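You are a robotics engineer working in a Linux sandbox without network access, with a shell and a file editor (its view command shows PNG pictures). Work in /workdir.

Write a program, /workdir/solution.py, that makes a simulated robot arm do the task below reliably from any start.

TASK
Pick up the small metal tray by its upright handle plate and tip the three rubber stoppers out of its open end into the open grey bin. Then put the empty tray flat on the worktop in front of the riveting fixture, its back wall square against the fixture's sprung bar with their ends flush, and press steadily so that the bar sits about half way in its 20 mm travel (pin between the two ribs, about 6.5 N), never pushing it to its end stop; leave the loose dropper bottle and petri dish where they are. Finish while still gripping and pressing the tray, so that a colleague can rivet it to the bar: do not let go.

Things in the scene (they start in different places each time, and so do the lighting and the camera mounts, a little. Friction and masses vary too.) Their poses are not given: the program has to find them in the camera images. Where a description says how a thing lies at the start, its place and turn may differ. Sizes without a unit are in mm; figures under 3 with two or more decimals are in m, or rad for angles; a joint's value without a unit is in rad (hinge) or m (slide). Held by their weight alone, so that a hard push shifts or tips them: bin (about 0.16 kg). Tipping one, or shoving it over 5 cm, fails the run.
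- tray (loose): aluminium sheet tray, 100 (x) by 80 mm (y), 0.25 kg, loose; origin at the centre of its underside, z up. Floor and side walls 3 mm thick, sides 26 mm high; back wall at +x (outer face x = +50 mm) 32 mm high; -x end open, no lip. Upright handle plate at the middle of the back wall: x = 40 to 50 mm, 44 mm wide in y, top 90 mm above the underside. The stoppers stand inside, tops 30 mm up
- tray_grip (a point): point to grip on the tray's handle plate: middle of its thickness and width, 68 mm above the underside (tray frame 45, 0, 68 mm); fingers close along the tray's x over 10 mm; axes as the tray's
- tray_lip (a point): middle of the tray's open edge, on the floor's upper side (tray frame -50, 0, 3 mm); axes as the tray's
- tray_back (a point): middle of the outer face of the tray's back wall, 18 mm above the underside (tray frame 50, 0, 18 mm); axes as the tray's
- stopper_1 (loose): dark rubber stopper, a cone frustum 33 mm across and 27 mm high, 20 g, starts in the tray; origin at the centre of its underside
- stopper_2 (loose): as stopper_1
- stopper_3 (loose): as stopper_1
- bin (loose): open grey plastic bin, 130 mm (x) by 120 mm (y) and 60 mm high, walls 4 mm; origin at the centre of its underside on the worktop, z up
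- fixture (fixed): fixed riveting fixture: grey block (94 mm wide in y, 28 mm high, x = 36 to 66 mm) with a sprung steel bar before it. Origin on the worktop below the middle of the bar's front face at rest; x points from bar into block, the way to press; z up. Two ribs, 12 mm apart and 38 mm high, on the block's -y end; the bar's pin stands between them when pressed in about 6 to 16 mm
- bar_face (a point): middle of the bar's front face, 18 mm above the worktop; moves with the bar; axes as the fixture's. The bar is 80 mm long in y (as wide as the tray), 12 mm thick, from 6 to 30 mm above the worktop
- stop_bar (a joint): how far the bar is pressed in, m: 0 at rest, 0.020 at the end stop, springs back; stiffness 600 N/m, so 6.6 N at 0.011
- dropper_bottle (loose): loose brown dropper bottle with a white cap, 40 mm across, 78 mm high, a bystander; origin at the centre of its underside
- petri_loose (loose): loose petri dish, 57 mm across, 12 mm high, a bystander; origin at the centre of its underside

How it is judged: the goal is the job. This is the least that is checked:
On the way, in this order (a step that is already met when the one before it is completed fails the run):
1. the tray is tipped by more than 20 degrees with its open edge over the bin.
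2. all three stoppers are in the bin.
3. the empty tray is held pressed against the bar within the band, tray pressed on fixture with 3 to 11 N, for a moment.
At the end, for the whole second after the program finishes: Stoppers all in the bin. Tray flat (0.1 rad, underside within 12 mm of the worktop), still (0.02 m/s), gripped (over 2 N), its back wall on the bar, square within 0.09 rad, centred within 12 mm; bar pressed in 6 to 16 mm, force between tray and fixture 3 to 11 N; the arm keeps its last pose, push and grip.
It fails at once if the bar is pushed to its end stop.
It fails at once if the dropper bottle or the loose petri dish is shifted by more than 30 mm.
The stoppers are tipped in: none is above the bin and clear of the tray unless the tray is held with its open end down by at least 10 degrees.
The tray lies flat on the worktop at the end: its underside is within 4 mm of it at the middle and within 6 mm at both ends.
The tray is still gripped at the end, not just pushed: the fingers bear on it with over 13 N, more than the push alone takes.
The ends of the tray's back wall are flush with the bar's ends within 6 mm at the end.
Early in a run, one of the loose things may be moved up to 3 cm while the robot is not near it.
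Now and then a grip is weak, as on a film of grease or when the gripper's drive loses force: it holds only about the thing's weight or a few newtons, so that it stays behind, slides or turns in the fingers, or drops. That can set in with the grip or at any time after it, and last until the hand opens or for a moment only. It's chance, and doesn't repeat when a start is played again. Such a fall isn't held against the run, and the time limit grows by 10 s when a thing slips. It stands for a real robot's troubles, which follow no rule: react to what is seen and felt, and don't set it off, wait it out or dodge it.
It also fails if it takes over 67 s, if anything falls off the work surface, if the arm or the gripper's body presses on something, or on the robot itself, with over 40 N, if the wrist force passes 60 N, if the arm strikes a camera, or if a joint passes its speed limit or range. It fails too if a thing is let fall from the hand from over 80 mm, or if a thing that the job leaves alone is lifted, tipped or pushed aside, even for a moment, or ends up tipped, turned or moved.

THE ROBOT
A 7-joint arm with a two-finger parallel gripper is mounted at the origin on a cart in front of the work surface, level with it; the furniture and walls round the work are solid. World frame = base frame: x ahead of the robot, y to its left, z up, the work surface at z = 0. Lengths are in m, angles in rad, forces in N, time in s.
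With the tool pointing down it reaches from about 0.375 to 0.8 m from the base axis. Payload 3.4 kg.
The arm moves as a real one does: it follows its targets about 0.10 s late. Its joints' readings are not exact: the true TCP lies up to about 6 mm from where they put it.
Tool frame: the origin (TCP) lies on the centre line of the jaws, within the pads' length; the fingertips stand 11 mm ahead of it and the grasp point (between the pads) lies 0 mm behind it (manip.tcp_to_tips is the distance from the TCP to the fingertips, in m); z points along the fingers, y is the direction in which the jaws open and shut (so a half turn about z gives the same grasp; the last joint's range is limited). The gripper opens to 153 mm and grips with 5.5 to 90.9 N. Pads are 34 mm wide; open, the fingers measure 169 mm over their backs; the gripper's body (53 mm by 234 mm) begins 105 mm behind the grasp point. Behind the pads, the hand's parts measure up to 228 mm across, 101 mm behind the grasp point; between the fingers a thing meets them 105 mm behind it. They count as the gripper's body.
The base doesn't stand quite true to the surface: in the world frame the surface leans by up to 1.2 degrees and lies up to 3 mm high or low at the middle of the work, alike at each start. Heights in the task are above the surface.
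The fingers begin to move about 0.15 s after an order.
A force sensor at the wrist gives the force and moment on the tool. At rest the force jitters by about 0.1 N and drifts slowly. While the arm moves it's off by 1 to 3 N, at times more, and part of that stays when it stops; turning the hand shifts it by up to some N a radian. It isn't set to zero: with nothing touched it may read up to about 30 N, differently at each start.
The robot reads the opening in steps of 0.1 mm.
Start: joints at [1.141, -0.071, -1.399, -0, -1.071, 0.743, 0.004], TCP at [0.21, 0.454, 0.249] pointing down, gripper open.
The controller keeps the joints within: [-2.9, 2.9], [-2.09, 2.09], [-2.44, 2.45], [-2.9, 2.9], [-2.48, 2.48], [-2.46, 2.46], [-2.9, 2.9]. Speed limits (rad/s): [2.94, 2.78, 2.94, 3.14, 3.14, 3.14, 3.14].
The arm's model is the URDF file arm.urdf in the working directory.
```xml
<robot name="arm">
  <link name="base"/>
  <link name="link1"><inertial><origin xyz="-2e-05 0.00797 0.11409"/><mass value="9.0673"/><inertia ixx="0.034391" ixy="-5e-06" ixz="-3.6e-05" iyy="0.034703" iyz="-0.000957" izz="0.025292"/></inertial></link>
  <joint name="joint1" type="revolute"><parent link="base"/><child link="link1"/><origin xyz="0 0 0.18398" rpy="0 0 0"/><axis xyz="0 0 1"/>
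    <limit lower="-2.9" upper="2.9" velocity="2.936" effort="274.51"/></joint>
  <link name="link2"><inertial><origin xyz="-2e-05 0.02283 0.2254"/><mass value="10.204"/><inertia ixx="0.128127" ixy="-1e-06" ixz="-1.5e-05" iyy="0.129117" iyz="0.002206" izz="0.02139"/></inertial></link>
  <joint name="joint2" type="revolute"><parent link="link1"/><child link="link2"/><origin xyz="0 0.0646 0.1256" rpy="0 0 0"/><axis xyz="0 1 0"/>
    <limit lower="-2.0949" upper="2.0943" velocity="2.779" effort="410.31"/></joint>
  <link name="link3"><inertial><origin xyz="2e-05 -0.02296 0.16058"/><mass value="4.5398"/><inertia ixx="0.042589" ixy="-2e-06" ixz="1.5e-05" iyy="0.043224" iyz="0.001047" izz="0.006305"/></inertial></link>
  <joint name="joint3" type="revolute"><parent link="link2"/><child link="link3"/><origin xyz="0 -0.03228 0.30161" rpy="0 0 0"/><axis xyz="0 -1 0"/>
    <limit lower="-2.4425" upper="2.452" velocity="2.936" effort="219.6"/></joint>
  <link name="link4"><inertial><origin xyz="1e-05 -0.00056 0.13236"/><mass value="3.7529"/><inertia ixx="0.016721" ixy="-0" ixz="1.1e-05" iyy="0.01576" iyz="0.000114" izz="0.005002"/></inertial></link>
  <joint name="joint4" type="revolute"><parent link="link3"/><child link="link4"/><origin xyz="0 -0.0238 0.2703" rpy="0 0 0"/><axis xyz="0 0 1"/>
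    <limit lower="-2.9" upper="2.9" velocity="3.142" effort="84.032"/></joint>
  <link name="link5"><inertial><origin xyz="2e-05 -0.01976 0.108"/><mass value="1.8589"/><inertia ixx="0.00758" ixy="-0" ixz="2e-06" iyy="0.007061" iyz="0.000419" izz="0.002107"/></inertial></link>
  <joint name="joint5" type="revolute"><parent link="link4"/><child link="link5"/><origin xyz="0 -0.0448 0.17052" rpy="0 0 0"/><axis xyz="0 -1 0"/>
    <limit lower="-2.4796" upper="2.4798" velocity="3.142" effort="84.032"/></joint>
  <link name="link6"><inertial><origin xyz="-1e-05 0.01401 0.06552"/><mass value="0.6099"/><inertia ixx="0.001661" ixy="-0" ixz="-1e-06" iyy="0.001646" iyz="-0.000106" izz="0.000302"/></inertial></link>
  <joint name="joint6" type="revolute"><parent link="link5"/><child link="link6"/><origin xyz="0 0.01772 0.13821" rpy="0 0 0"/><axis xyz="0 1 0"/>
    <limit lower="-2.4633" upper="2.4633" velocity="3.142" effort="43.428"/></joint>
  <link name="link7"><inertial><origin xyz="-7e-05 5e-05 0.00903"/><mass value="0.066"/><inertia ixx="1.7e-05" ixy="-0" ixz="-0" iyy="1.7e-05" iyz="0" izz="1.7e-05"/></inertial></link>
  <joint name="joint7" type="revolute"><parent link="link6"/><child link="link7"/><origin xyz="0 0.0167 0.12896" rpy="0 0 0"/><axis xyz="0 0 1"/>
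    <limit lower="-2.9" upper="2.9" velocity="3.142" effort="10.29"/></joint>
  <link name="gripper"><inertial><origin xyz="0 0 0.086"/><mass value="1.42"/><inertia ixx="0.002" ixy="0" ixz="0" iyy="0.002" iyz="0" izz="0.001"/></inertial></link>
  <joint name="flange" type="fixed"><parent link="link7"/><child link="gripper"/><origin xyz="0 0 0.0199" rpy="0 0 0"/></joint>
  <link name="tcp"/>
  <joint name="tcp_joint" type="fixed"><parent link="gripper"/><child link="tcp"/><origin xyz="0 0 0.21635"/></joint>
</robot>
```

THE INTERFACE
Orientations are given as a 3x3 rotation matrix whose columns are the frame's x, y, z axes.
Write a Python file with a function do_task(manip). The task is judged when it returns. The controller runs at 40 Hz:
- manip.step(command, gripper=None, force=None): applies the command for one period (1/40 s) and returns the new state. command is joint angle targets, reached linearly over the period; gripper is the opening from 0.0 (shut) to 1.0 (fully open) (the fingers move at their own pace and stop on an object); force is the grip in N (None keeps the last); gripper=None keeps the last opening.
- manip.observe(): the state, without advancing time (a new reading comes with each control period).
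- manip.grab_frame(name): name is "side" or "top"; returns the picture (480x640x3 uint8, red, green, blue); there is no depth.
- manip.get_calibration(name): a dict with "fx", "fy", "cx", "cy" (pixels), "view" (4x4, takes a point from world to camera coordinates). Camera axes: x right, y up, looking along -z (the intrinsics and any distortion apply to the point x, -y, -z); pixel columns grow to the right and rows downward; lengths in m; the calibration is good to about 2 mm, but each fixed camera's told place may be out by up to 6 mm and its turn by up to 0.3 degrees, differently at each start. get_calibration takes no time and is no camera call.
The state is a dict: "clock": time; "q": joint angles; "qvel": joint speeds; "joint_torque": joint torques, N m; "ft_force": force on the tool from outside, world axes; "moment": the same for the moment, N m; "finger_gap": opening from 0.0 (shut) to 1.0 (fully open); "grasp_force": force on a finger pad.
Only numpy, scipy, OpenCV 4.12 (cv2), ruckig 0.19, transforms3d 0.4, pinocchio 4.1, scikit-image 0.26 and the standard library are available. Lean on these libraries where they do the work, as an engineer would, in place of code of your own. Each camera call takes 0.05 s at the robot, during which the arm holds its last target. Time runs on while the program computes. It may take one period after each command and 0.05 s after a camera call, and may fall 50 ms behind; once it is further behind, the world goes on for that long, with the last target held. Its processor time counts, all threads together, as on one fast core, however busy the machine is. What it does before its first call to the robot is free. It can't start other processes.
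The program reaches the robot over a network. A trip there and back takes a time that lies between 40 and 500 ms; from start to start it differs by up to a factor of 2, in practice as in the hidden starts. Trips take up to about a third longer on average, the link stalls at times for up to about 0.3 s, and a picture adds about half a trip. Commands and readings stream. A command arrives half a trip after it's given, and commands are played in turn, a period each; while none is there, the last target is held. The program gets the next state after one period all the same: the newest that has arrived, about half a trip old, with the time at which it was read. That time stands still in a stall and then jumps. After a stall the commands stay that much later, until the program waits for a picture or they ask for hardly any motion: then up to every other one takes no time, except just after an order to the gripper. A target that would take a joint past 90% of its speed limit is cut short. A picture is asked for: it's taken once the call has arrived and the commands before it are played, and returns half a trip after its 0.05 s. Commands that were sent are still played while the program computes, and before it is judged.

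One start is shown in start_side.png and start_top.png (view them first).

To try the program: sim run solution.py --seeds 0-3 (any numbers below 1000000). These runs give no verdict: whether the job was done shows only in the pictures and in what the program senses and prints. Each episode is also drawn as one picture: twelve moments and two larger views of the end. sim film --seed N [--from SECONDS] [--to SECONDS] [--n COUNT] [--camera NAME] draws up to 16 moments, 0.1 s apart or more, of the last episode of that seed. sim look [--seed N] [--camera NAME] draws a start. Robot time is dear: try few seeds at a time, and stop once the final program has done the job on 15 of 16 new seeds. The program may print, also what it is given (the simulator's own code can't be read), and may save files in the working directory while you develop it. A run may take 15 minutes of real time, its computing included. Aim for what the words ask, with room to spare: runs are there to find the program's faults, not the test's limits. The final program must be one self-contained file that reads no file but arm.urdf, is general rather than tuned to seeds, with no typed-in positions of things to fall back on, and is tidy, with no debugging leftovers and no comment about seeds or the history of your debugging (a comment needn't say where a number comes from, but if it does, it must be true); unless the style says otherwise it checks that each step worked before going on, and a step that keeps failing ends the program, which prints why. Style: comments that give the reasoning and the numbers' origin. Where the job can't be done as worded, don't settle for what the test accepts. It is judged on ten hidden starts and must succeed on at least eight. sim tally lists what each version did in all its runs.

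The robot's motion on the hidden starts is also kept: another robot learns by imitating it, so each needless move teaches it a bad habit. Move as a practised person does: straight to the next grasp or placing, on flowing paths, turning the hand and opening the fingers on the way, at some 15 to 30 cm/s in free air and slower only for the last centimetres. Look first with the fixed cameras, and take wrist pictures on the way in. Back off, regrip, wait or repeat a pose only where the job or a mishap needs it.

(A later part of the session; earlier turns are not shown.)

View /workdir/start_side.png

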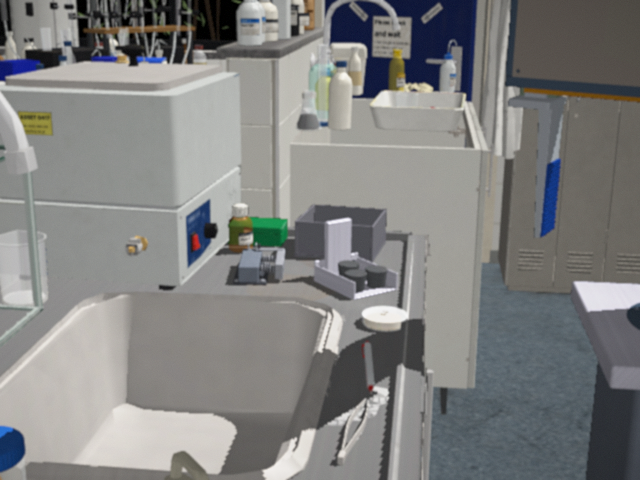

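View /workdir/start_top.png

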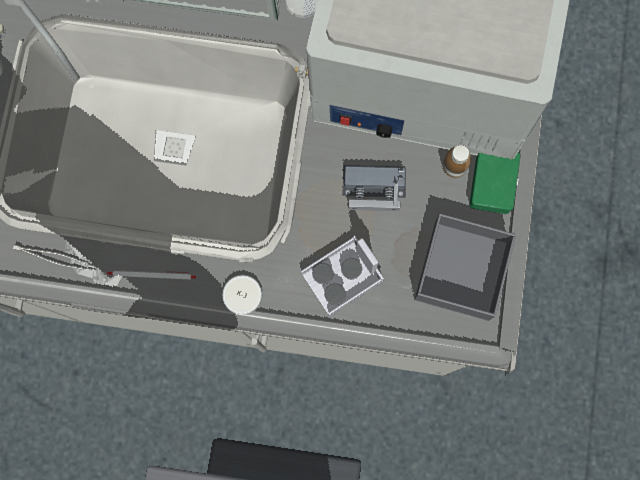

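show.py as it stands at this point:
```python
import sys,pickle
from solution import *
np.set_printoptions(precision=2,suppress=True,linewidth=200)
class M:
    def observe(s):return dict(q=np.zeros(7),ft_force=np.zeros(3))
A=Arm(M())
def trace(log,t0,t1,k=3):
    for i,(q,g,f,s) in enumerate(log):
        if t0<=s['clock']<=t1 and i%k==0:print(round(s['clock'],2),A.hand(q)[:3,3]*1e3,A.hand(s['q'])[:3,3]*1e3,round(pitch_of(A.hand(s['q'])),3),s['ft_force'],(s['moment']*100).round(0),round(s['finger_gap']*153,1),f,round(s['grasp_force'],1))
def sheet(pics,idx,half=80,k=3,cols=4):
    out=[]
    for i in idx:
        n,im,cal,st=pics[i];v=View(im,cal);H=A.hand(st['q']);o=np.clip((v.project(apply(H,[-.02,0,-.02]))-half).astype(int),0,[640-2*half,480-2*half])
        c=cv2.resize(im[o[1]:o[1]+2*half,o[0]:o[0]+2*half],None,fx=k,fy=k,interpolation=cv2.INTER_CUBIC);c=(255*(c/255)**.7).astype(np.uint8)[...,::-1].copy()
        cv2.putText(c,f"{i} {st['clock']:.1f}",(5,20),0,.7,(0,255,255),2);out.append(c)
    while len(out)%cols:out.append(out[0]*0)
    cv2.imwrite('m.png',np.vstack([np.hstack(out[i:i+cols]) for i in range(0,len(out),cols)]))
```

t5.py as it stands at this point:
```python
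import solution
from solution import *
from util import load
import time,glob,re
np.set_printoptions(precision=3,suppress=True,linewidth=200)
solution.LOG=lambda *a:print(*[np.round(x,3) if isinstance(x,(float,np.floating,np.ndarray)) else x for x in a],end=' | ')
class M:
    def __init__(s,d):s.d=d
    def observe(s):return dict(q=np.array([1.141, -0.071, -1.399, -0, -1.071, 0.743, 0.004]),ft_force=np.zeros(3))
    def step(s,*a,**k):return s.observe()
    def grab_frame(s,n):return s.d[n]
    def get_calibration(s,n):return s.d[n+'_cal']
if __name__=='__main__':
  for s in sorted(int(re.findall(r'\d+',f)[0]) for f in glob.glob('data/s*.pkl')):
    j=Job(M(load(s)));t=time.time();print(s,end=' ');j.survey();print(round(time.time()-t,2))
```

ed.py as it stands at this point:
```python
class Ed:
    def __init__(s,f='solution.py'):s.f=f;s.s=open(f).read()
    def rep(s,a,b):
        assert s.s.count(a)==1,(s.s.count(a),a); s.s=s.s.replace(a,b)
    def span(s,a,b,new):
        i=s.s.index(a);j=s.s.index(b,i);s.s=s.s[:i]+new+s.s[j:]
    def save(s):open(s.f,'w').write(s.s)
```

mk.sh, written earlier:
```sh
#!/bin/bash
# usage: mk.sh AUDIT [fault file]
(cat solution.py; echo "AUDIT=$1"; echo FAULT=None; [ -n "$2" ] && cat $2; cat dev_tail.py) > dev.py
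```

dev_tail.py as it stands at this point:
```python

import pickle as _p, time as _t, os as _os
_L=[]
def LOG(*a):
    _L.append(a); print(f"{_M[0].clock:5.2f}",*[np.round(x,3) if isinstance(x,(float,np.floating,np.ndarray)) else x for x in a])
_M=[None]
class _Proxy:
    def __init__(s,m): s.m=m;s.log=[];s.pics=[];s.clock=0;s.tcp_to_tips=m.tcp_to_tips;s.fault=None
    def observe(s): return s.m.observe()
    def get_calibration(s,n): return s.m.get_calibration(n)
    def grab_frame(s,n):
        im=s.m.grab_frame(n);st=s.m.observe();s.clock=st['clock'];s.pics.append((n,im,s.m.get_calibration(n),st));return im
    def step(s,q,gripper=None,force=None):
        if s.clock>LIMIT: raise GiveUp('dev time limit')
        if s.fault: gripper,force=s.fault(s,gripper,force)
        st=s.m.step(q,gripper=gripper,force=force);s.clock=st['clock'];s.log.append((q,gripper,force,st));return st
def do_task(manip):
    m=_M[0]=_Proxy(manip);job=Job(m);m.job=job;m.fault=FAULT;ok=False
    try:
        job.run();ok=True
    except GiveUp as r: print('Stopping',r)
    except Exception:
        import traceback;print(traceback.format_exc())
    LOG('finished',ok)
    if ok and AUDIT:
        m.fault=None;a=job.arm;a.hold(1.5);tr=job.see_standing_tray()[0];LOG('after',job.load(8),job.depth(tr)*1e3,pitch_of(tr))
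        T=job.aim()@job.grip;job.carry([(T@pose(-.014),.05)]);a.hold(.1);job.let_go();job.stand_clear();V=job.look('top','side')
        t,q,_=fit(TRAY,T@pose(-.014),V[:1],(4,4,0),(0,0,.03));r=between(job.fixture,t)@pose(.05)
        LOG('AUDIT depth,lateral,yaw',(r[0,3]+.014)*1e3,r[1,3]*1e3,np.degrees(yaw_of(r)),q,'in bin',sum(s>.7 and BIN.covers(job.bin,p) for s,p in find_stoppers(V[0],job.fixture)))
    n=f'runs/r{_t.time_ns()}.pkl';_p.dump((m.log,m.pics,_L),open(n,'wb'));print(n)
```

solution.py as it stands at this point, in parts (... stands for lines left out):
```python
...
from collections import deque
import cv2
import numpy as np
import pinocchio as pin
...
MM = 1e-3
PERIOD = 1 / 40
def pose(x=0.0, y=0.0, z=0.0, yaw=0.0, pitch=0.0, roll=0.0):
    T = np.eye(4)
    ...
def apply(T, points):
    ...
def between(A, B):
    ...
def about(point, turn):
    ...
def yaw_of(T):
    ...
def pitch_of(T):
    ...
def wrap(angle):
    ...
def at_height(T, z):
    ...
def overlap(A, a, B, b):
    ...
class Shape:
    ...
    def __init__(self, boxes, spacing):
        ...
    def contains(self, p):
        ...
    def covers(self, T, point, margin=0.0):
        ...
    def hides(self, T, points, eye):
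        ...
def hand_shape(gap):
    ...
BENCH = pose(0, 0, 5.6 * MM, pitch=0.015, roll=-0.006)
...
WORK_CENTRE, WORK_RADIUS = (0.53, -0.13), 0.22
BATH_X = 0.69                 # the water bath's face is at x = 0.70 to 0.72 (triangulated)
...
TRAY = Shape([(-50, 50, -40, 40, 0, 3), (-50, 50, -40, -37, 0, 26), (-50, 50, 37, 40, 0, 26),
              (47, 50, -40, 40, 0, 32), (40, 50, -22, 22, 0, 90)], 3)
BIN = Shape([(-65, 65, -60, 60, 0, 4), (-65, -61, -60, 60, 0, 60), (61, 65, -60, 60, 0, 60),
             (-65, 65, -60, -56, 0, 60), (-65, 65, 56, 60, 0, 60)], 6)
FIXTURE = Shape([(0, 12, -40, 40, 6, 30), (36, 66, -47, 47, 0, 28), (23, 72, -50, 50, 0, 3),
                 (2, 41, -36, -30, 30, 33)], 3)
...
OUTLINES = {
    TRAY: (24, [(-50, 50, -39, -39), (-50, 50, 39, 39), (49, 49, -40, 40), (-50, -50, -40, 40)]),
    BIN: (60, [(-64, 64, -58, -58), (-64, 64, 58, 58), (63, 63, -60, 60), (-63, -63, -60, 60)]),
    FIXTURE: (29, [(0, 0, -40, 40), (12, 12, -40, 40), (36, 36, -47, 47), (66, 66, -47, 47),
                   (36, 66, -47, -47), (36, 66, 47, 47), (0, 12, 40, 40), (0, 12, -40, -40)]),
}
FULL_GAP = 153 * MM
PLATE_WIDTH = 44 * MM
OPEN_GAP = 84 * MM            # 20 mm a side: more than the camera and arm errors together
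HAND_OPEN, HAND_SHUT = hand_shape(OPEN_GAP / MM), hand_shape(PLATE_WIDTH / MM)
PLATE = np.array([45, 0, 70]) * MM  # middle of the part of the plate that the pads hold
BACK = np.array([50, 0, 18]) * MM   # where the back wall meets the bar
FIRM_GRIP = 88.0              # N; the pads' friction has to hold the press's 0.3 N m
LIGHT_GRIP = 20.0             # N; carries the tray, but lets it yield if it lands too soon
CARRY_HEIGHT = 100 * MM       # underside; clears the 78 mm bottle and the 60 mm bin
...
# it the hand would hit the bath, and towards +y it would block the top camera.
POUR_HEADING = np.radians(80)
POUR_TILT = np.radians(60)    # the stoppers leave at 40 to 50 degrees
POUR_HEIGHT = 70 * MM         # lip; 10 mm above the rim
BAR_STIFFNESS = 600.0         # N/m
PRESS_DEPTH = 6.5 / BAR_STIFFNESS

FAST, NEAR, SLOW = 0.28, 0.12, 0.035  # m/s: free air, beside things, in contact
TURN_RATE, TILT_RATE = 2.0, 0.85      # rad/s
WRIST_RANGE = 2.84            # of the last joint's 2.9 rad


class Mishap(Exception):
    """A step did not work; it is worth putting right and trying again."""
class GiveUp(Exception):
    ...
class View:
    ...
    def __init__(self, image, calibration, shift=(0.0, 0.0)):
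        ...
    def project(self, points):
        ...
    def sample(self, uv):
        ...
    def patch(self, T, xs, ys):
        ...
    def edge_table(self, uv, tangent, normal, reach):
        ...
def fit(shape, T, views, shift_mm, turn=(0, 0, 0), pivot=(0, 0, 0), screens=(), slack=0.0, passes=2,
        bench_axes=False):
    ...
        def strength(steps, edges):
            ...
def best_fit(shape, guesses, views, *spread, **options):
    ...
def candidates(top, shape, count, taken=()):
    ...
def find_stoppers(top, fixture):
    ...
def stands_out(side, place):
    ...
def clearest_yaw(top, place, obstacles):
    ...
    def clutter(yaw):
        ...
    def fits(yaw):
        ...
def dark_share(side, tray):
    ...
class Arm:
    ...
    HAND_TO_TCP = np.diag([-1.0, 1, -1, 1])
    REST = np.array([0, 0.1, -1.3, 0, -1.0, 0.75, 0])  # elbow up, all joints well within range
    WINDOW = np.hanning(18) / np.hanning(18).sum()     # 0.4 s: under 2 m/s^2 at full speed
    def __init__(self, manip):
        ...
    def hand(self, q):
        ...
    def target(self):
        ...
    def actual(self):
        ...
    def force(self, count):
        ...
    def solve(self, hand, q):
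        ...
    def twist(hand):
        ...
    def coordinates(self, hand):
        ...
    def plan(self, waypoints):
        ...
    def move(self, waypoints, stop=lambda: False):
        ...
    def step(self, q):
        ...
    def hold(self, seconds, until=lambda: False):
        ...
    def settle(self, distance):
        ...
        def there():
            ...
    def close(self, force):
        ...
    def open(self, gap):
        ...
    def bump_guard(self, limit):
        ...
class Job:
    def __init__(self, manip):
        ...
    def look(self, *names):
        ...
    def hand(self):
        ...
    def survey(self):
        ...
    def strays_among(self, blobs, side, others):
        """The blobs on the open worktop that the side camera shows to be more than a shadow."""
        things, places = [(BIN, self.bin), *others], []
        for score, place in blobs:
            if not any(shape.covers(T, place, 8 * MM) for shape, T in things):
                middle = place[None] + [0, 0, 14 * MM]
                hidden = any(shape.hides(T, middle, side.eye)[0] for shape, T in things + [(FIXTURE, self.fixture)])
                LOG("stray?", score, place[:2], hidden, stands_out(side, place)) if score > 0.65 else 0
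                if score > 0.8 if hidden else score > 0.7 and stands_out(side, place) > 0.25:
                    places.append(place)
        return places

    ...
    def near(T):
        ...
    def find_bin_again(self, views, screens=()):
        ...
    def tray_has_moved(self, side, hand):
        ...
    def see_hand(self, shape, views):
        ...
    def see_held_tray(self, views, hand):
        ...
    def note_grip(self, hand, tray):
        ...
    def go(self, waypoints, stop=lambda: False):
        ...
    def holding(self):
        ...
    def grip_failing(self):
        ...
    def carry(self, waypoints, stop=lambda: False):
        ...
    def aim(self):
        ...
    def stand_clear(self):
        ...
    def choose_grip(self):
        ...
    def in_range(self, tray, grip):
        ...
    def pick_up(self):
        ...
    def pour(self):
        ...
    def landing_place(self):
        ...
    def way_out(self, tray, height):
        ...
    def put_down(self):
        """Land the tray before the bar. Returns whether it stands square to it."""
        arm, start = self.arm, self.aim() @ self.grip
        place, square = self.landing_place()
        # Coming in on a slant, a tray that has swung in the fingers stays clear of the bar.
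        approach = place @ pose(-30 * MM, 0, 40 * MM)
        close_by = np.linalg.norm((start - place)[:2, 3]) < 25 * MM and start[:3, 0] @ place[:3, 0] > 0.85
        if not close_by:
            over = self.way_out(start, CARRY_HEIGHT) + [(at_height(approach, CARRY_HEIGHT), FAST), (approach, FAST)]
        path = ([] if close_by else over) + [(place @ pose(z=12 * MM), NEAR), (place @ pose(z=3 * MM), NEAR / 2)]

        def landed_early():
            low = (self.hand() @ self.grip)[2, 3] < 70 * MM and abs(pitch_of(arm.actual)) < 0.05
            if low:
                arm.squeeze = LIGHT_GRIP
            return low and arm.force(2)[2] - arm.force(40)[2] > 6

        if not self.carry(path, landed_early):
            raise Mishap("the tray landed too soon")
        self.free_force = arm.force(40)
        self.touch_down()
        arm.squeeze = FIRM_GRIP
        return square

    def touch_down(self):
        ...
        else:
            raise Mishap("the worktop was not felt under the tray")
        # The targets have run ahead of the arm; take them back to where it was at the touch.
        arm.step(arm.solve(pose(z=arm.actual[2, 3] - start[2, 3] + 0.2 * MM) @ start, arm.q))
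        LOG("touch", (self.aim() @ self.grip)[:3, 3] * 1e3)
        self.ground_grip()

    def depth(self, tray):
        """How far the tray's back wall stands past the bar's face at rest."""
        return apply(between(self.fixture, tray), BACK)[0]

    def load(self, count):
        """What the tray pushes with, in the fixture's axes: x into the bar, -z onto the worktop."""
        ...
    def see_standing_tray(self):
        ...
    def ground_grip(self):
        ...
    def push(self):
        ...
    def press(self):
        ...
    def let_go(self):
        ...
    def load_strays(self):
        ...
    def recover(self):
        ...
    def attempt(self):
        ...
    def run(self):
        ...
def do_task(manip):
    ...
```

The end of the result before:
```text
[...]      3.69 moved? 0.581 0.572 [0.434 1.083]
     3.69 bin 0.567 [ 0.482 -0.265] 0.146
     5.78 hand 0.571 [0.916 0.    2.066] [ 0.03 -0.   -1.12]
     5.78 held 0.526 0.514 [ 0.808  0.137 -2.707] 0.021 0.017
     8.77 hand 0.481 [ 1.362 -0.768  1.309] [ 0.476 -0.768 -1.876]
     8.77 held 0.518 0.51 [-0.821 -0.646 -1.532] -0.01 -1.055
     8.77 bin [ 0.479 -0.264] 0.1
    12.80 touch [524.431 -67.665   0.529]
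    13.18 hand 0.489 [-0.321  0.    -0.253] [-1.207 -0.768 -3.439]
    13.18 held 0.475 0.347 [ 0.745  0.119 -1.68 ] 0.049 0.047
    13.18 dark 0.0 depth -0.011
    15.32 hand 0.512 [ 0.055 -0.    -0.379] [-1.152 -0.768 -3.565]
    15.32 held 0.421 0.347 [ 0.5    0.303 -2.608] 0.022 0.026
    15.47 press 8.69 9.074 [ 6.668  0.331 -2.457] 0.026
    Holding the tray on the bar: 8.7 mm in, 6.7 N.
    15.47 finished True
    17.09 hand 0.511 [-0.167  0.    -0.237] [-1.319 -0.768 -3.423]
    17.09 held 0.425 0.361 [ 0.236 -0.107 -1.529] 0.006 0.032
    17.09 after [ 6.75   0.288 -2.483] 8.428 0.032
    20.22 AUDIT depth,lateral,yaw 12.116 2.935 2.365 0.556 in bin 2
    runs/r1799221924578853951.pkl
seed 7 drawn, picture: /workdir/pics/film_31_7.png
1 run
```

```bash
cd /workdir; cat > t10.py <<'E'
from show import *
import solution,glob
from t5 import M as MM_
solution.LOG=lambda *a:None
np.set_printoptions(precision=2)
for f in sorted(glob.glob('runs/*.pkl')):
    log,pics,L=pickle.load(open(f,'rb'))
    j=Job(MM_({'top':pics[0][1],'top_cal':pics[0][2],'side':pics[1][1],'side_cal':pics[1][2]}));j.survey()
    V=[View(pics[i][1],pics[i][2],j.side_shift*(pics[i][0]=='side')) for i in(4,5)];H=A.hand(pics[5][3]['q'])
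    h=fit(HAND_SHUT,H,V,(5,7,5),bench_axes=True)[0];h2,q,_=fit(HAND_SHUT,h,V,(2,2,2),(.015,.015,.02),pivot=(0,0,.08),slack=1)
    t,qt,_=max((fit(TRAY,h2@np.linalg.inv(pose(.045,0,g)),V,(4,1.5,3),(.01,.04,.04),pivot=PLATE,screens=[(HAND_SHUT,h2)],slack=1) for g in(.06,.072)),key=lambda f:f[1])
    r=between(h2,t@pose(*PLATE))
    print(f[-10:],j.fixture[:2,3],'off',(h-H)[:3,3]*1e3,(h2-H)[:3,3]*1e3,'rot',np.degrees(pin.log3(between(H,h2)[:3,:3])),round(q,2),'tray',r[:3,3]*1e3,np.degrees(pin.log3(r[:3,:3])),round(qt,2),[np.round(a[1:4],1) for a in L if str(a[0]).startswith('AUD')])
E
python t10.py
python - <<'E'
from ed import *
e=Ed()
e.span("        close_by = np.linalg","    def depth(",'''        path = [(place @ pose(z=12 * MM), NEAR), (place @ pose(z=4 * MM), SLOW), (place @ pose(z=-6 * MM), CREEP)]
        if np.linalg.norm((start - place)[:2, 3]) > 25 * MM or start[:3, 0] @ place[:3, 0] < 0.85:
            path = (self.way_out(start, CARRY_HEIGHT)
                    + [(at_height(approach, CARRY_HEIGHT), FAST), (approach, FAST)] + path)
        touch = []

        def landed():
            height = (self.hand() @ self.grip)[2, 3]
            if height < 70 * MM and abs(pitch_of(arm.actual)) < 0.2 and not touch:
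                # Firm again for the touch, whose friction would turn the tray in a light grip.
                arm.squeeze = LIGHT_GRIP if height > 7 * MM else FIRM_GRIP
                self.free_force = arm.force(40)
                # The force reading is 1 to 3 N out at speed, and much less at a creep.
                if arm.force(2)[2] - self.free_force[2] > (6 if height > 5 * MM else 2):
                    touch.append(height)
            return bool(touch)

        if self.carry(path, landed):
            raise Mishap("the worktop was not felt under the tray")
        # The targets have run ahead of the arm; take them back to where it was at the touch.
        ahead = touch[0] - (self.aim() @ self.grip)[2, 3]
        for _ in range(3):
            arm.step(arm.solve(pose(z=ahead / 3) @ arm.target, arm.q))
        LOG("touch", touch[0] * 1e3, ahead * 1e3)
        if touch[0] > 7 * MM:
            raise Mishap("the tray landed too soon")
        self.ground_grip()
        return square

''')
e.rep("FAST, NEAR, SLOW = 0.28, 0.12, 0.035  # m/s: free air, beside things, in contact","FAST, NEAR, SLOW, CREEP = 0.28, 0.12, 0.035, 0.008  # m/s: free air, beside things, sliding, touching")
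e.rep("if score > 0.8 if hidden else score > 0.7 and stands_out(side, place) > 0.25:","if score > 0.8 if hidden else score > 0.75 and stands_out(side, place) > 0.25:")
e.save()
t=Ed('dev_tail.py')
t.rep("job.carry([(T@pose(-.014),.05)]);a.hold(.1);","d0=job.depth(job.hand()@job.grip);job.carry([(T@pose(-.016),.05)]);a.hold(.25);back=d0-job.depth(job.hand()@job.grip);")
t.rep("(r[0,3]+.014)","(r[0,3]+back)");t.rep("a.hold(1.5)","a.hold(1.0)")
t.save()
E
./mk.sh 1; sim run dev.py --seeds 9-9
```

```text
924243.pkl [ 0.61 -0.07] off [-2.67 -0.1  -1.83] [-2.23 -0.14 -1.97] rot [-0.2  -0.15  0.38] 0.49 tray [ 1.11  0.56 -0.1 ] [ 0.01  0.8  -0.15] 0.64 [array([10.1,  1. ,  0.6])]
470208.pkl [ 0.59 -0.05] off [-8.    2.15  0.17] [-7.87  2.22  0.01] rot [-0.05 -0.11  0.15] 0.49 tray [-3.26  0.35 -0.11] [-0.37  1.31  1.37] 0.67 [array([11.6, -2.3,  0.1])]
296968.pkl [ 0.58 -0.07] off [ 0.51 -0.88 -1.72] [ 1.31 -0.37 -1.01] rot [-0.11 -0.42  0.65] 0.5 tray [-1.68  0.6   8.83] [-0.15 -0.01  0.92] 0.68 []
861366.pkl [ 0.59 -0.05] off [-7.64  2.11 -0.65] [-7.35  2.54  0.43] rot [-0.14 -0.6   0.22] 0.49 tray [-2.62  0.65  9.08] [-0.12  1.11  1.17] 0.68 []
853951.pkl [ 0.58 -0.07] off [ 0.51 -0.83 -2.09] [ 1.05 -0.57 -1.58] rot [-0.03 -0.25  0.45] 0.49 tray [-0.57  0.21  8.71] [-0.1  -0.02  1.83] 0.66 [array([12.1,  2.9,  2.4])]
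seed 9: ran (20.37 s, 0.78 s of it while the program computed)
  peaks (forces smoothed over 0.04 s; joint_speed as a share of its limit): {'wrist_N': 12.85, 'joint_speed': 0.66}
  printed:
     0.27 survey 0.536 [ 0.454 -0.084] 0.655 [ 0.512 -0.278] [ 0.565 -0.131] 0.11
     0.27 stray? 0.695 [ 0.659 -0.223] False 0.074
     0.27 stoppers 3 0 [] [0.91, 0.88, 0.88, 0.74, 0.7]
     3.55 hand 0.461 [ 5.945 -0.    -4.224] [ 5.945 -0.    -4.224]
     3.55 moved? 0.425 0.456 [ 2.022 -6.124]
     3.55 bin 0.535 [ 0.531 -0.273] -3.002
     5.66 hand 0.497 [1.101 0.    2.823] [ 7.046 -0.    -1.401]
     5.66 held 0.442 0.426 [-2.9    0.234 -1.356] 0.01 0.007
     8.58 hand 0.445 [-0.796  1.669  4.344] [5.15  1.669 0.12 ]
     8.58 held 0.46 0.437 [-1.938 -1.123 -2.071] 0.009 -1.036
     8.58 bin [ 0.532 -0.273] -3.015
    12.33 touch 0.768 1.978
    12.48 hand 0.604 [-1.818  0.     1.404] [ 4.128  1.669 -2.82 ]
    12.48 held 0.484 0.443 [ 1.818 -0.374  0.422] -0.002 -0.004
    12.48 dark 0.0 depth -0.009
    14.13 hand 0.582 [0.031 0.    0.717] [ 4.159  1.669 -3.507]
    14.13 held 0.525 0.472 [ 0.019  0.45  -0.013] 0.016 0.019
    14.28 press 9.388 9.978 [ 6.242  1.869 -2.338] 0.019
    Holding the tray on the bar: 9.4 mm in, 6.2 N.
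    14.28 finished True
    15.43 hand 0.595 [-0.008 -0.     0.703] [ 4.151  1.669 -3.521]
    15.43 held 0.518 0.479 [-2.968 -0.003 -0.193] 0.004 0.023
    15.43 after [ 6.268  1.851 -2.445] 6.239 0.023
    18.98 AUDIT depth,lateral,yaw 7.907 2.493 2.863 0.551 in bin 3
    runs/r1799221997751321058.pkl
seed 9 drawn, picture: /workdir/pics/film_32_9.png
1 run
```

```bash
cd /workdir; python t10.py | tail -1; python - <<'E'
from show import *
log,pics,L=pickle.load(open('runs/r1799221997751321058.pkl','rb'));trace(log,11.3,17,4);print()
log,pics,L=pickle.load(open('runs/r1799221924578853951.pkl','rb'));trace(log,12.0,18.5,6)
sheet(pics,[2,3,4,5,6,7,9,10],half=70,k=3.4)
E
```

View /workdir/pics/film_32_9.png

```text
321058.pkl [ 0.57 -0.13] off [ 5.54  1.32 -0.78] [7.02 1.82 0.69] rot [-0.07 -0.44  0.45] 0.49 tray [-2.44  0.77  8.16] [-0.34  0.53  3.2 ] 0.64 [array([7.9, 2.5, 2.9])]
11.33 [ 543.32 -134.2    78.18] [ 529.62 -134.91   86.97] -0.003 [-4.55 -3.26 -8.39] [ 7.  3. -8.] 43.9 20.0 20.0
11.43 [ 546.07 -133.9    73.22] [ 541.26 -134.7    81.95] -0.01 [-3.36 -2.91 -7.1 ] [  6. -13.  -9.] 43.9 20.0 20.0
11.53 [ 546.42 -133.86   69.95] [ 547.36 -134.24   76.92] -0.012 [-2.69 -3.2  -7.15] [  6. -14.  -9.] 43.9 20.0 20.0
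11.63 [ 546.42 -133.86   67.97] [ 547.66 -133.88   72.34] -0.011 [-4.19 -3.25 -7.85] [ 6. -5. -9.] 43.9 20.0 20.0
11.73 [ 546.42 -133.86   66.94] [ 546.54 -133.65   69.3 ] -0.009 [-4.03 -2.87 -7.94] [ 7.  1. -8.] 43.9 88.0 20.0
11.83 [ 546.42 -133.86   66.13] [ 546.07 -133.54   67.73] -0.009 [-4.13 -2.72 -7.32] [  6.   1. -10.] 43.3 88.0 88.0
11.93 [ 546.42 -133.86   65.33] [ 546.63 -133.67   67.34] -0.011 [-4.04 -3.16 -7.21] [ 6. -2. -9.] 43.3 88.0 88.0
12.03 [ 546.42 -133.86   64.53] [ 547.   -133.74   66.69] -0.011 [-3.98 -3.21 -7.05] [ 7. -2. -9.] 43.3 88.0 88.0
12.13 [ 546.42 -133.86   63.73] [ 546.85 -133.7    65.56] -0.01 [-4.12 -2.64 -7.17] [  7.  -1. -10.] 43.3 88.0 88.0
12.23 [ 546.42 -133.86   63.08] [ 547.23 -133.74   64.8 ] -0.011 [-1.71  0.92 -0.45] [ 91. -17. -26.] 43.3 88.0 88.0
12.33 [ 546.42 -133.86   65.01] [ 547.36 -133.71   64.62] -0.011 [-3.12  2.11  7.82] [ 99.  26. -28.] 43.3 88.0 88.0
12.58 [ 547.68 -133.74   65.29] [ 547.32 -133.72   64.7 ] -0.011 [-2.44 -0.03 -0.58] [ 65.  -2. -22.] 43.3 88.0 88.0
12.68 [ 550.83 -133.44   65.38] [ 547.16 -133.73   64.92] -0.01 [-3.72 -2.63 -5.46] [ 8.  1. -9.] 43.3 88.0 88.0
12.78 [ 554.35 -133.12   65.3 ] [ 547.63 -133.96   64.89] -0.007 [-4.84 -3.19 -7.52] [ 6.  9. -9.] 43.3 88.0 88.0
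12.88 [ 557.58 -132.81   65.17] [ 551.53 -134.04   64.95] -0.007 [-3.87 -3.18 -7.21] [ 4. -2. -9.] 43.3 88.0 88.0
12.98 [ 560.18 -132.54   65.09] [ 555.97 -133.55   65.07] -0.008 [-3.99 -2.93 -7.09] [ 7. -4. -8.] 43.3 88.0 88.0
13.08 [ 562.26 -132.31   65.03] [ 558.69 -133.08   64.95] -0.006 [-5.52 -3.45 -6.41] [-19.  37. -15.] 43.3 88.0 88.0
13.18 [ 563.76 -132.15   65.  ] [ 560.5  -132.72   64.74] -0.005 [-6.61 -4.66 -5.93] [-36.  64. -20.] 43.3 88.0 88.0
13.28 [ 564.87 -132.02   64.99] [ 561.9  -132.52   64.71] -0.004 [-7.5  -4.91 -5.36] [-49.  93. -23.] 43.3 88.0 88.0
13.38 [ 565.83 -131.92   64.98] [ 563.23 -132.37   64.72] -0.005 [-8.27 -4.77 -6.  ] [-48. 109. -25.] 43.3 88.0 88.0
13.48 [ 566.47 -131.85   64.95] [ 564.26 -132.25   64.73] -0.005 [-8.76 -4.53 -6.44] [-49. 123. -27.] 43.3 88.0 88.0
13.58 [ 566.95 -131.79   64.92] [ 565.13 -132.14   64.73] -0.005 [-9.2  -4.75 -6.19] [-52. 134. -29.] 43.3 88.0 88.0
13.68 [ 567.35 -131.75   64.89] [ 565.6  -132.08   64.72] -0.005 [-9.38 -5.17 -5.44] [-63. 145. -30.] 43.3 88.0 88.0
13.78 [ 567.64 -131.72   64.88] [ 565.92 -132.04   64.71] -0.004 [-9.65 -5.31 -5.  ] [-65. 152. -31.] 43.3 88.0 88.0
13.88 [ 567.86 -131.69   64.89] [ 566.2  -132.01   64.72] -0.004 [-9.81 -5.39 -4.77] [-69. 158. -32.] 43.3 88.0 88.0
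13.98 [ 568.01 -131.68   64.91] [ 566.4  -131.98   64.72] -0.004 [-9.88 -5.59 -4.88] [-71. 160. -33.] 43.3 88.0 88.0
14.23 [ 568.01 -131.68   64.91] [ 566.62 -131.96   64.72] -0.004 [-10.08  -5.66  -4.88] [-73. 162. -33.] 43.3 88.0 88.0
14.33 [ 568.01 -131.68   64.91] [ 566.62 -131.96   64.72] -0.004 [-9.91 -5.59 -4.86] [-73. 162. -33.] 43.3 88.0 88.0
14.43 [ 568.01 -131.68   64.91] [ 566.62 -131.95   64.72] -0.004 [-9.98 -5.58 -4.91] [-73. 161. -33.] 43.3 88.0 88.0
14.53 [ 568.01 -131.68   64.91] [ 566.63 -131.95   64.72] -0.004 [-10.05  -5.6   -4.9 ] [-73. 163. -33.] 43.3 88.0 88.0
14.63 [ 568.01 -131.68   64.91] [ 566.62 -131.96   64.71] -0.004 [-10.02  -5.57  -4.9 ] [-73. 161. -33.] 43.3 88.0 88.0
14.73 [ 568.01 -131.68   64.91] [ 566.62 -131.95   64.72] -0.004 [-9.96 -5.61 -4.81] [-73. 163. -33.] 43.3 88.0 88.0
14.83 [ 568.01 -131.68   64.91] [ 566.63 -131.95   64.72] -0.004 [-10.13  -5.71  -4.9 ] [-73. 162. -33.] 43.3 88.0 88.0
14.93 [ 568.01 -131.68   64.91] [ 566.62 -131.96   64.71] -0.004 [-9.96 -5.59 -5.  ] [-73. 162. -32.] 43.3 88.0 88.0
15.03 [ 568.01 -131.68   64.91] [ 566.63 -131.96   64.72] -0.004 [-9.91 -5.59 -4.89] [-72. 162. -34.] 43.3 88.0 88.0
15.13 [ 568.01 -131.68   64.91] [ 566.63 -131.96   64.72] -0.004 [-10.16  -5.69  -4.93] [-73. 162. -33.] 43.3 88.0 88.0
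15.23 [ 568.01 -131.68   64.91] [ 566.62 -131.95   64.71] -0.004 [-10.    -5.67  -4.82] [-72. 162. -33.] 43.3 88.0 88.0
15.48 [ 568.01 -131.68   64.91] [ 566.62 -131.95   64.71] -0.004 [-9.97 -5.54 -4.81] [-73. 162. -33.] 43.3 88.0 88.0
15.58 [ 567.56 -131.73   64.92] [ 566.62 -131.96   64.72] -0.004 [-10.    -5.49  -4.93] [-73. 162. -33.] 43.3 88.0 88.0
15.68 [ 565.36 -131.97   64.96] [ 566.63 -131.95   64.72] -0.004 [-9.93 -5.48 -4.97] [-73. 162. -33.] 43.3 88.0 88.0
15.78 [ 561.15 -132.43   65.04] [ 566.3  -131.94   64.75] -0.004 [-9.01 -6.91 -6.74] [-107.  138.  -30.] 43.3 88.0 88.0
15.88 [ 556.48 -132.95   65.13] [ 564.05 -132.05   64.72] -0.006 [-7.52 -6.12 -7.3 ] [-77.  99. -25.] 43.3 88.0 88.0
15.98 [ 553.28 -133.3    65.2 ] [ 559.85 -132.43   64.79] -0.007 [-5.38 -3.77 -8.11] [-21.  44. -15.] 43.3 88.0 88.0
16.08 [ 552.19 -133.43   65.22] [ 555.77 -132.62   65.13] -0.009 [-4.35 -2.56 -7.24] [ 7.  2. -9.] 43.3 88.0 88.0
16.18 [ 552.11 -133.43   65.22] [ 553.09 -132.94   65.53] -0.009 [-4.64 -2.83 -7.34] [ 7.  5. -9.] 43.3 88.0 88.0
16.28 [ 552.11 -133.43   65.22] [ 552.7  -133.21   65.65] -0.009 [-4.07 -2.94 -7.34] [ 6. -0. -9.] 43.3 88.0 88.0
16.38 [ 552.11 -133.43   65.22] [ 552.67 -133.23   65.61] -0.009 [-3.89 -2.85 -7.19] [ 6. -2. -9.] 43.3 88.0 88.0
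16.48 [ 552.11 -133.43   65.22] [ 552.58 -133.23   65.45] -0.008 [-4.06 -2.76 -7.13] [ 6. -2. -9.] 43.3 88.0 88.0
16.58 [ 552.11 -133.43   65.22] [ 552.46 -133.25   65.31] -0.008 [-3.93 -2.86 -7.55] [ 6. -1. -9.] 43.3 88.0 88.0
16.68 [ 552.11 -133.43   65.22] [ 552.53 -133.32   65.4 ] -0.008 [-4.03 -2.86 -4.7 ] [ 5.  3. -9.] 53.8 88.0 0.0
16.78 [ 552.11 -133.43   65.22] [ 552.64 -133.37   65.52] -0.008 [-4.08 -2.96 -4.54] [ 7.  4. -9.] 74.6 88.0 0.0
16.88 [ 552.11 -133.43   65.25] [ 552.65 -133.38   65.54] -0.008 [-3.92 -3.03 -4.61] [  6.   4. -10.] 82.8 88.0 0.0
16.98 [ 552.11 -133.43   67.75] [ 552.59 -133.38   65.52] -0.008 [-3.84 -3.06 -4.67] [ 4.  4. -9.] 83.9 88.0 0.0

12.15 [570.8  -71.66  64.78] [570.57 -71.56  67.82] 0.013 [ 1.78 -6.69 -3.21] [-19. -19.   9.] 43.9 20.0 20.0
12.3 [570.8  -71.66  63.58] [570.21 -71.49  65.75] 0.012 [ 1.53 -6.67 -2.69] [-18. -13.  10.] 43.9 20.0 20.0
12.45 [570.8  -71.66  62.38] [571.04 -71.69  66.19] 0.009 [ 1.34 -6.81 -2.34] [-18. -14.  10.] 43.9 20.0 20.0
12.6 [570.8  -71.66  61.18] [571.47 -71.77  65.64] 0.008 [ 1.67 -6.69 -2.57] [-18. -13.   9.] 43.9 20.0 20.0
12.75 [570.8  -71.66  59.98] [571.02 -71.71  63.71] 0.009 [ 1.57 -6.56 -2.44] [-18. -13.   9.] 43.9 20.0 20.0
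13.28 [571.75 -71.75  63.88] [571.71 -71.8   63.61] 0.008 [ 1.95 -6.55 -0.53] [-20. -22.   9.] 43.3 88.0 88.0
13.43 [575.41 -72.12  63.83] [571.85 -71.81  63.58] 0.006 [-1.54 -5.61  4.01] [ 5. 84. -1.] 43.3 88.0 88.0
13.58 [578.19 -72.4   64.06] [574.   -72.06  63.59] -0.011 [-1.   -6.54  2.48] [-20.  73.   1.] 43.3 88.0 88.0
13.73 [581.66 -72.76  64.3 ] [576.21 -72.31  63.64] -0.03 [-2.43 -6.61  3.29] [-16. 140.   4.] 43.3 88.0 88.0
13.88 [584.74 -73.08  64.51] [580.63 -72.81  64.15] -0.037 [-2.25 -6.29  1.33] [-10. 140.   2.] 43.3 88.0 88.0
14.03 [586.63 -73.28  64.57] [584.74 -73.28  64.31] -0.038 [-3.27 -5.88  1.57] [  4. 167.  -6.] 43.3 88.0 88.0
14.18 [587.85 -73.41  64.69] [586.32 -73.45  64.26] -0.037 [-4.2  -5.6   2.98] [ 10. 183.  -8.] 43.3 88.0 88.0
14.33 [588.8  -73.51  64.85] [587.16 -73.54  64.28] -0.036 [-4.42 -5.59  1.88] [ 10. 185.  -9.] 43.3 88.0 88.0
14.48 [589.67 -73.6   64.94] [587.91 -73.62  64.29] -0.036 [-4.72 -5.59  0.97] [  8. 188. -12.] 43.3 88.0 88.0
14.63 [590.31 -73.66  65.01] [588.61 -73.69  64.3 ] -0.036 [-4.91 -5.49  0.61] [ 13. 191. -14.] 43.3 88.0 88.0
14.78 [590.76 -73.71  65.06] [589.12 -73.75  64.3 ] -0.035 [-5.05 -5.43  0.69] [ 14. 194. -15.] 43.3 88.0 88.0
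14.93 [591.19 -73.76  65.11] [589.47 -73.78  64.3 ] -0.035 [-5.13 -5.51  0.7 ] [ 10. 196. -15.] 43.3 88.0 88.0
15.08 [591.54 -73.79  65.15] [589.8  -73.82  64.3 ] -0.035 [-5.14 -5.52  0.53] [ 13. 198. -16.] 43.3 88.0 88.0
15.39 [591.65 -73.8   65.17] [590.17 -73.87  64.3 ] -0.035 [-5.16 -5.48  0.3 ] [ 14. 199. -17.] 43.3 88.0 88.0
15.54 [591.65 -73.8   65.17] [590.17 -73.87  64.3 ] -0.035 [-5.31 -5.4   0.26] [ 15. 199. -16.] 43.3 88.0 88.0
15.69 [591.65 -73.8   65.17] [590.17 -73.86  64.3 ] -0.035 [-5.34 -5.41  0.18] [ 15. 200. -16.] 43.3 88.0 88.0
15.84 [591.65 -73.8   65.17] [590.17 -73.86  64.3 ] -0.035 [-5.3  -5.39  0.28] [ 15. 199. -17.] 43.3 88.0 88.0
15.99 [591.65 -73.8   65.17] [590.17 -73.86  64.3 ] -0.035 [-5.25 -5.39  0.31] [ 15. 199. -17.] 43.3 88.0 88.0
16.14 [591.65 -73.8   65.17] [590.18 -73.86  64.3 ] -0.035 [-5.38 -5.44  0.2 ] [ 15. 199. -18.] 43.3 88.0 88.0
16.29 [591.65 -73.8   65.17] [590.17 -73.87  64.3 ] -0.035 [-5.34 -5.32  0.21] [ 14. 199. -17.] 43.3 88.0 88.0
16.44 [591.65 -73.8   65.17] [590.17 -73.87  64.3 ] -0.035 [-5.26 -5.43  0.21] [ 14. 200. -17.] 43.3 88.0 88.0
16.59 [591.65 -73.8   65.17] [590.18 -73.87  64.3 ] -0.035 [-5.26 -5.35  0.3 ] [ 14. 200. -16.] 43.3 88.0 88.0
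16.74 [591.65 -73.8   65.17] [590.18 -73.87  64.3 ] -0.035 [-5.31 -5.49  0.3 ] [ 15. 199. -17.] 43.3 88.0 88.0
16.89 [591.65 -73.8   65.17] [590.17 -73.87  64.3 ] -0.035 [-5.33 -5.39  0.18] [ 14. 199. -17.] 43.3 88.0 88.0
17.17 [591.62 -73.8   65.17] [590.18 -73.87  64.31] -0.035 [-5.29 -5.5   0.25] [ 15. 200. -17.] 43.3 88.0 88.0
17.32 [589.77 -73.61  65.22] [590.18 -73.86  64.3 ] -0.035 [-5.23 -5.54  0.2 ] [ 15. 199. -18.] 43.3 88.0 88.0
17.47 [583.65 -72.97  65.39] [589.68 -73.81  64.45] -0.037 [-1.7  -6.47 -2.71] [  5. 130. -13.] 43.3 88.0 88.0
17.62 [578.62 -72.44  65.53] [584.4  -73.22  65.12] -0.04 [ 0.58 -6.81 -1.57] [-16.  52.  -1.] 43.3 88.0 88.0
17.77 [577.74 -72.35  65.56] [579.53 -72.57  66.08] -0.042 [ 2.04 -6.66 -0.78] [-20.  -3.   7.] 43.3 88.0 88.0
17.92 [577.74 -72.35  65.56] [578.74 -72.44  66.28] -0.042 [ 2.33 -6.51 -1.01] [-22. -13.   9.] 43.3 88.0 88.0
18.07 [577.74 -72.35  65.56] [578.83 -72.43  66.09] -0.041 [ 3.16 -6.79  0.5 ] [-24. -24.   8.] 43.3 88.0 88.0
18.22 [577.74 -72.35  65.56] [578.41 -72.34  65.86] -0.04 [ 1.48 -6.83  0.54] [-15.   1.   9.] 67.4 88.0 0.0
18.37 [577.74 -72.35  65.72] [578.25 -72.32  65.84] -0.04 [ 1.41 -6.77  0.64] [-17.   1.   8.] 83.2 88.0 0.0
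```

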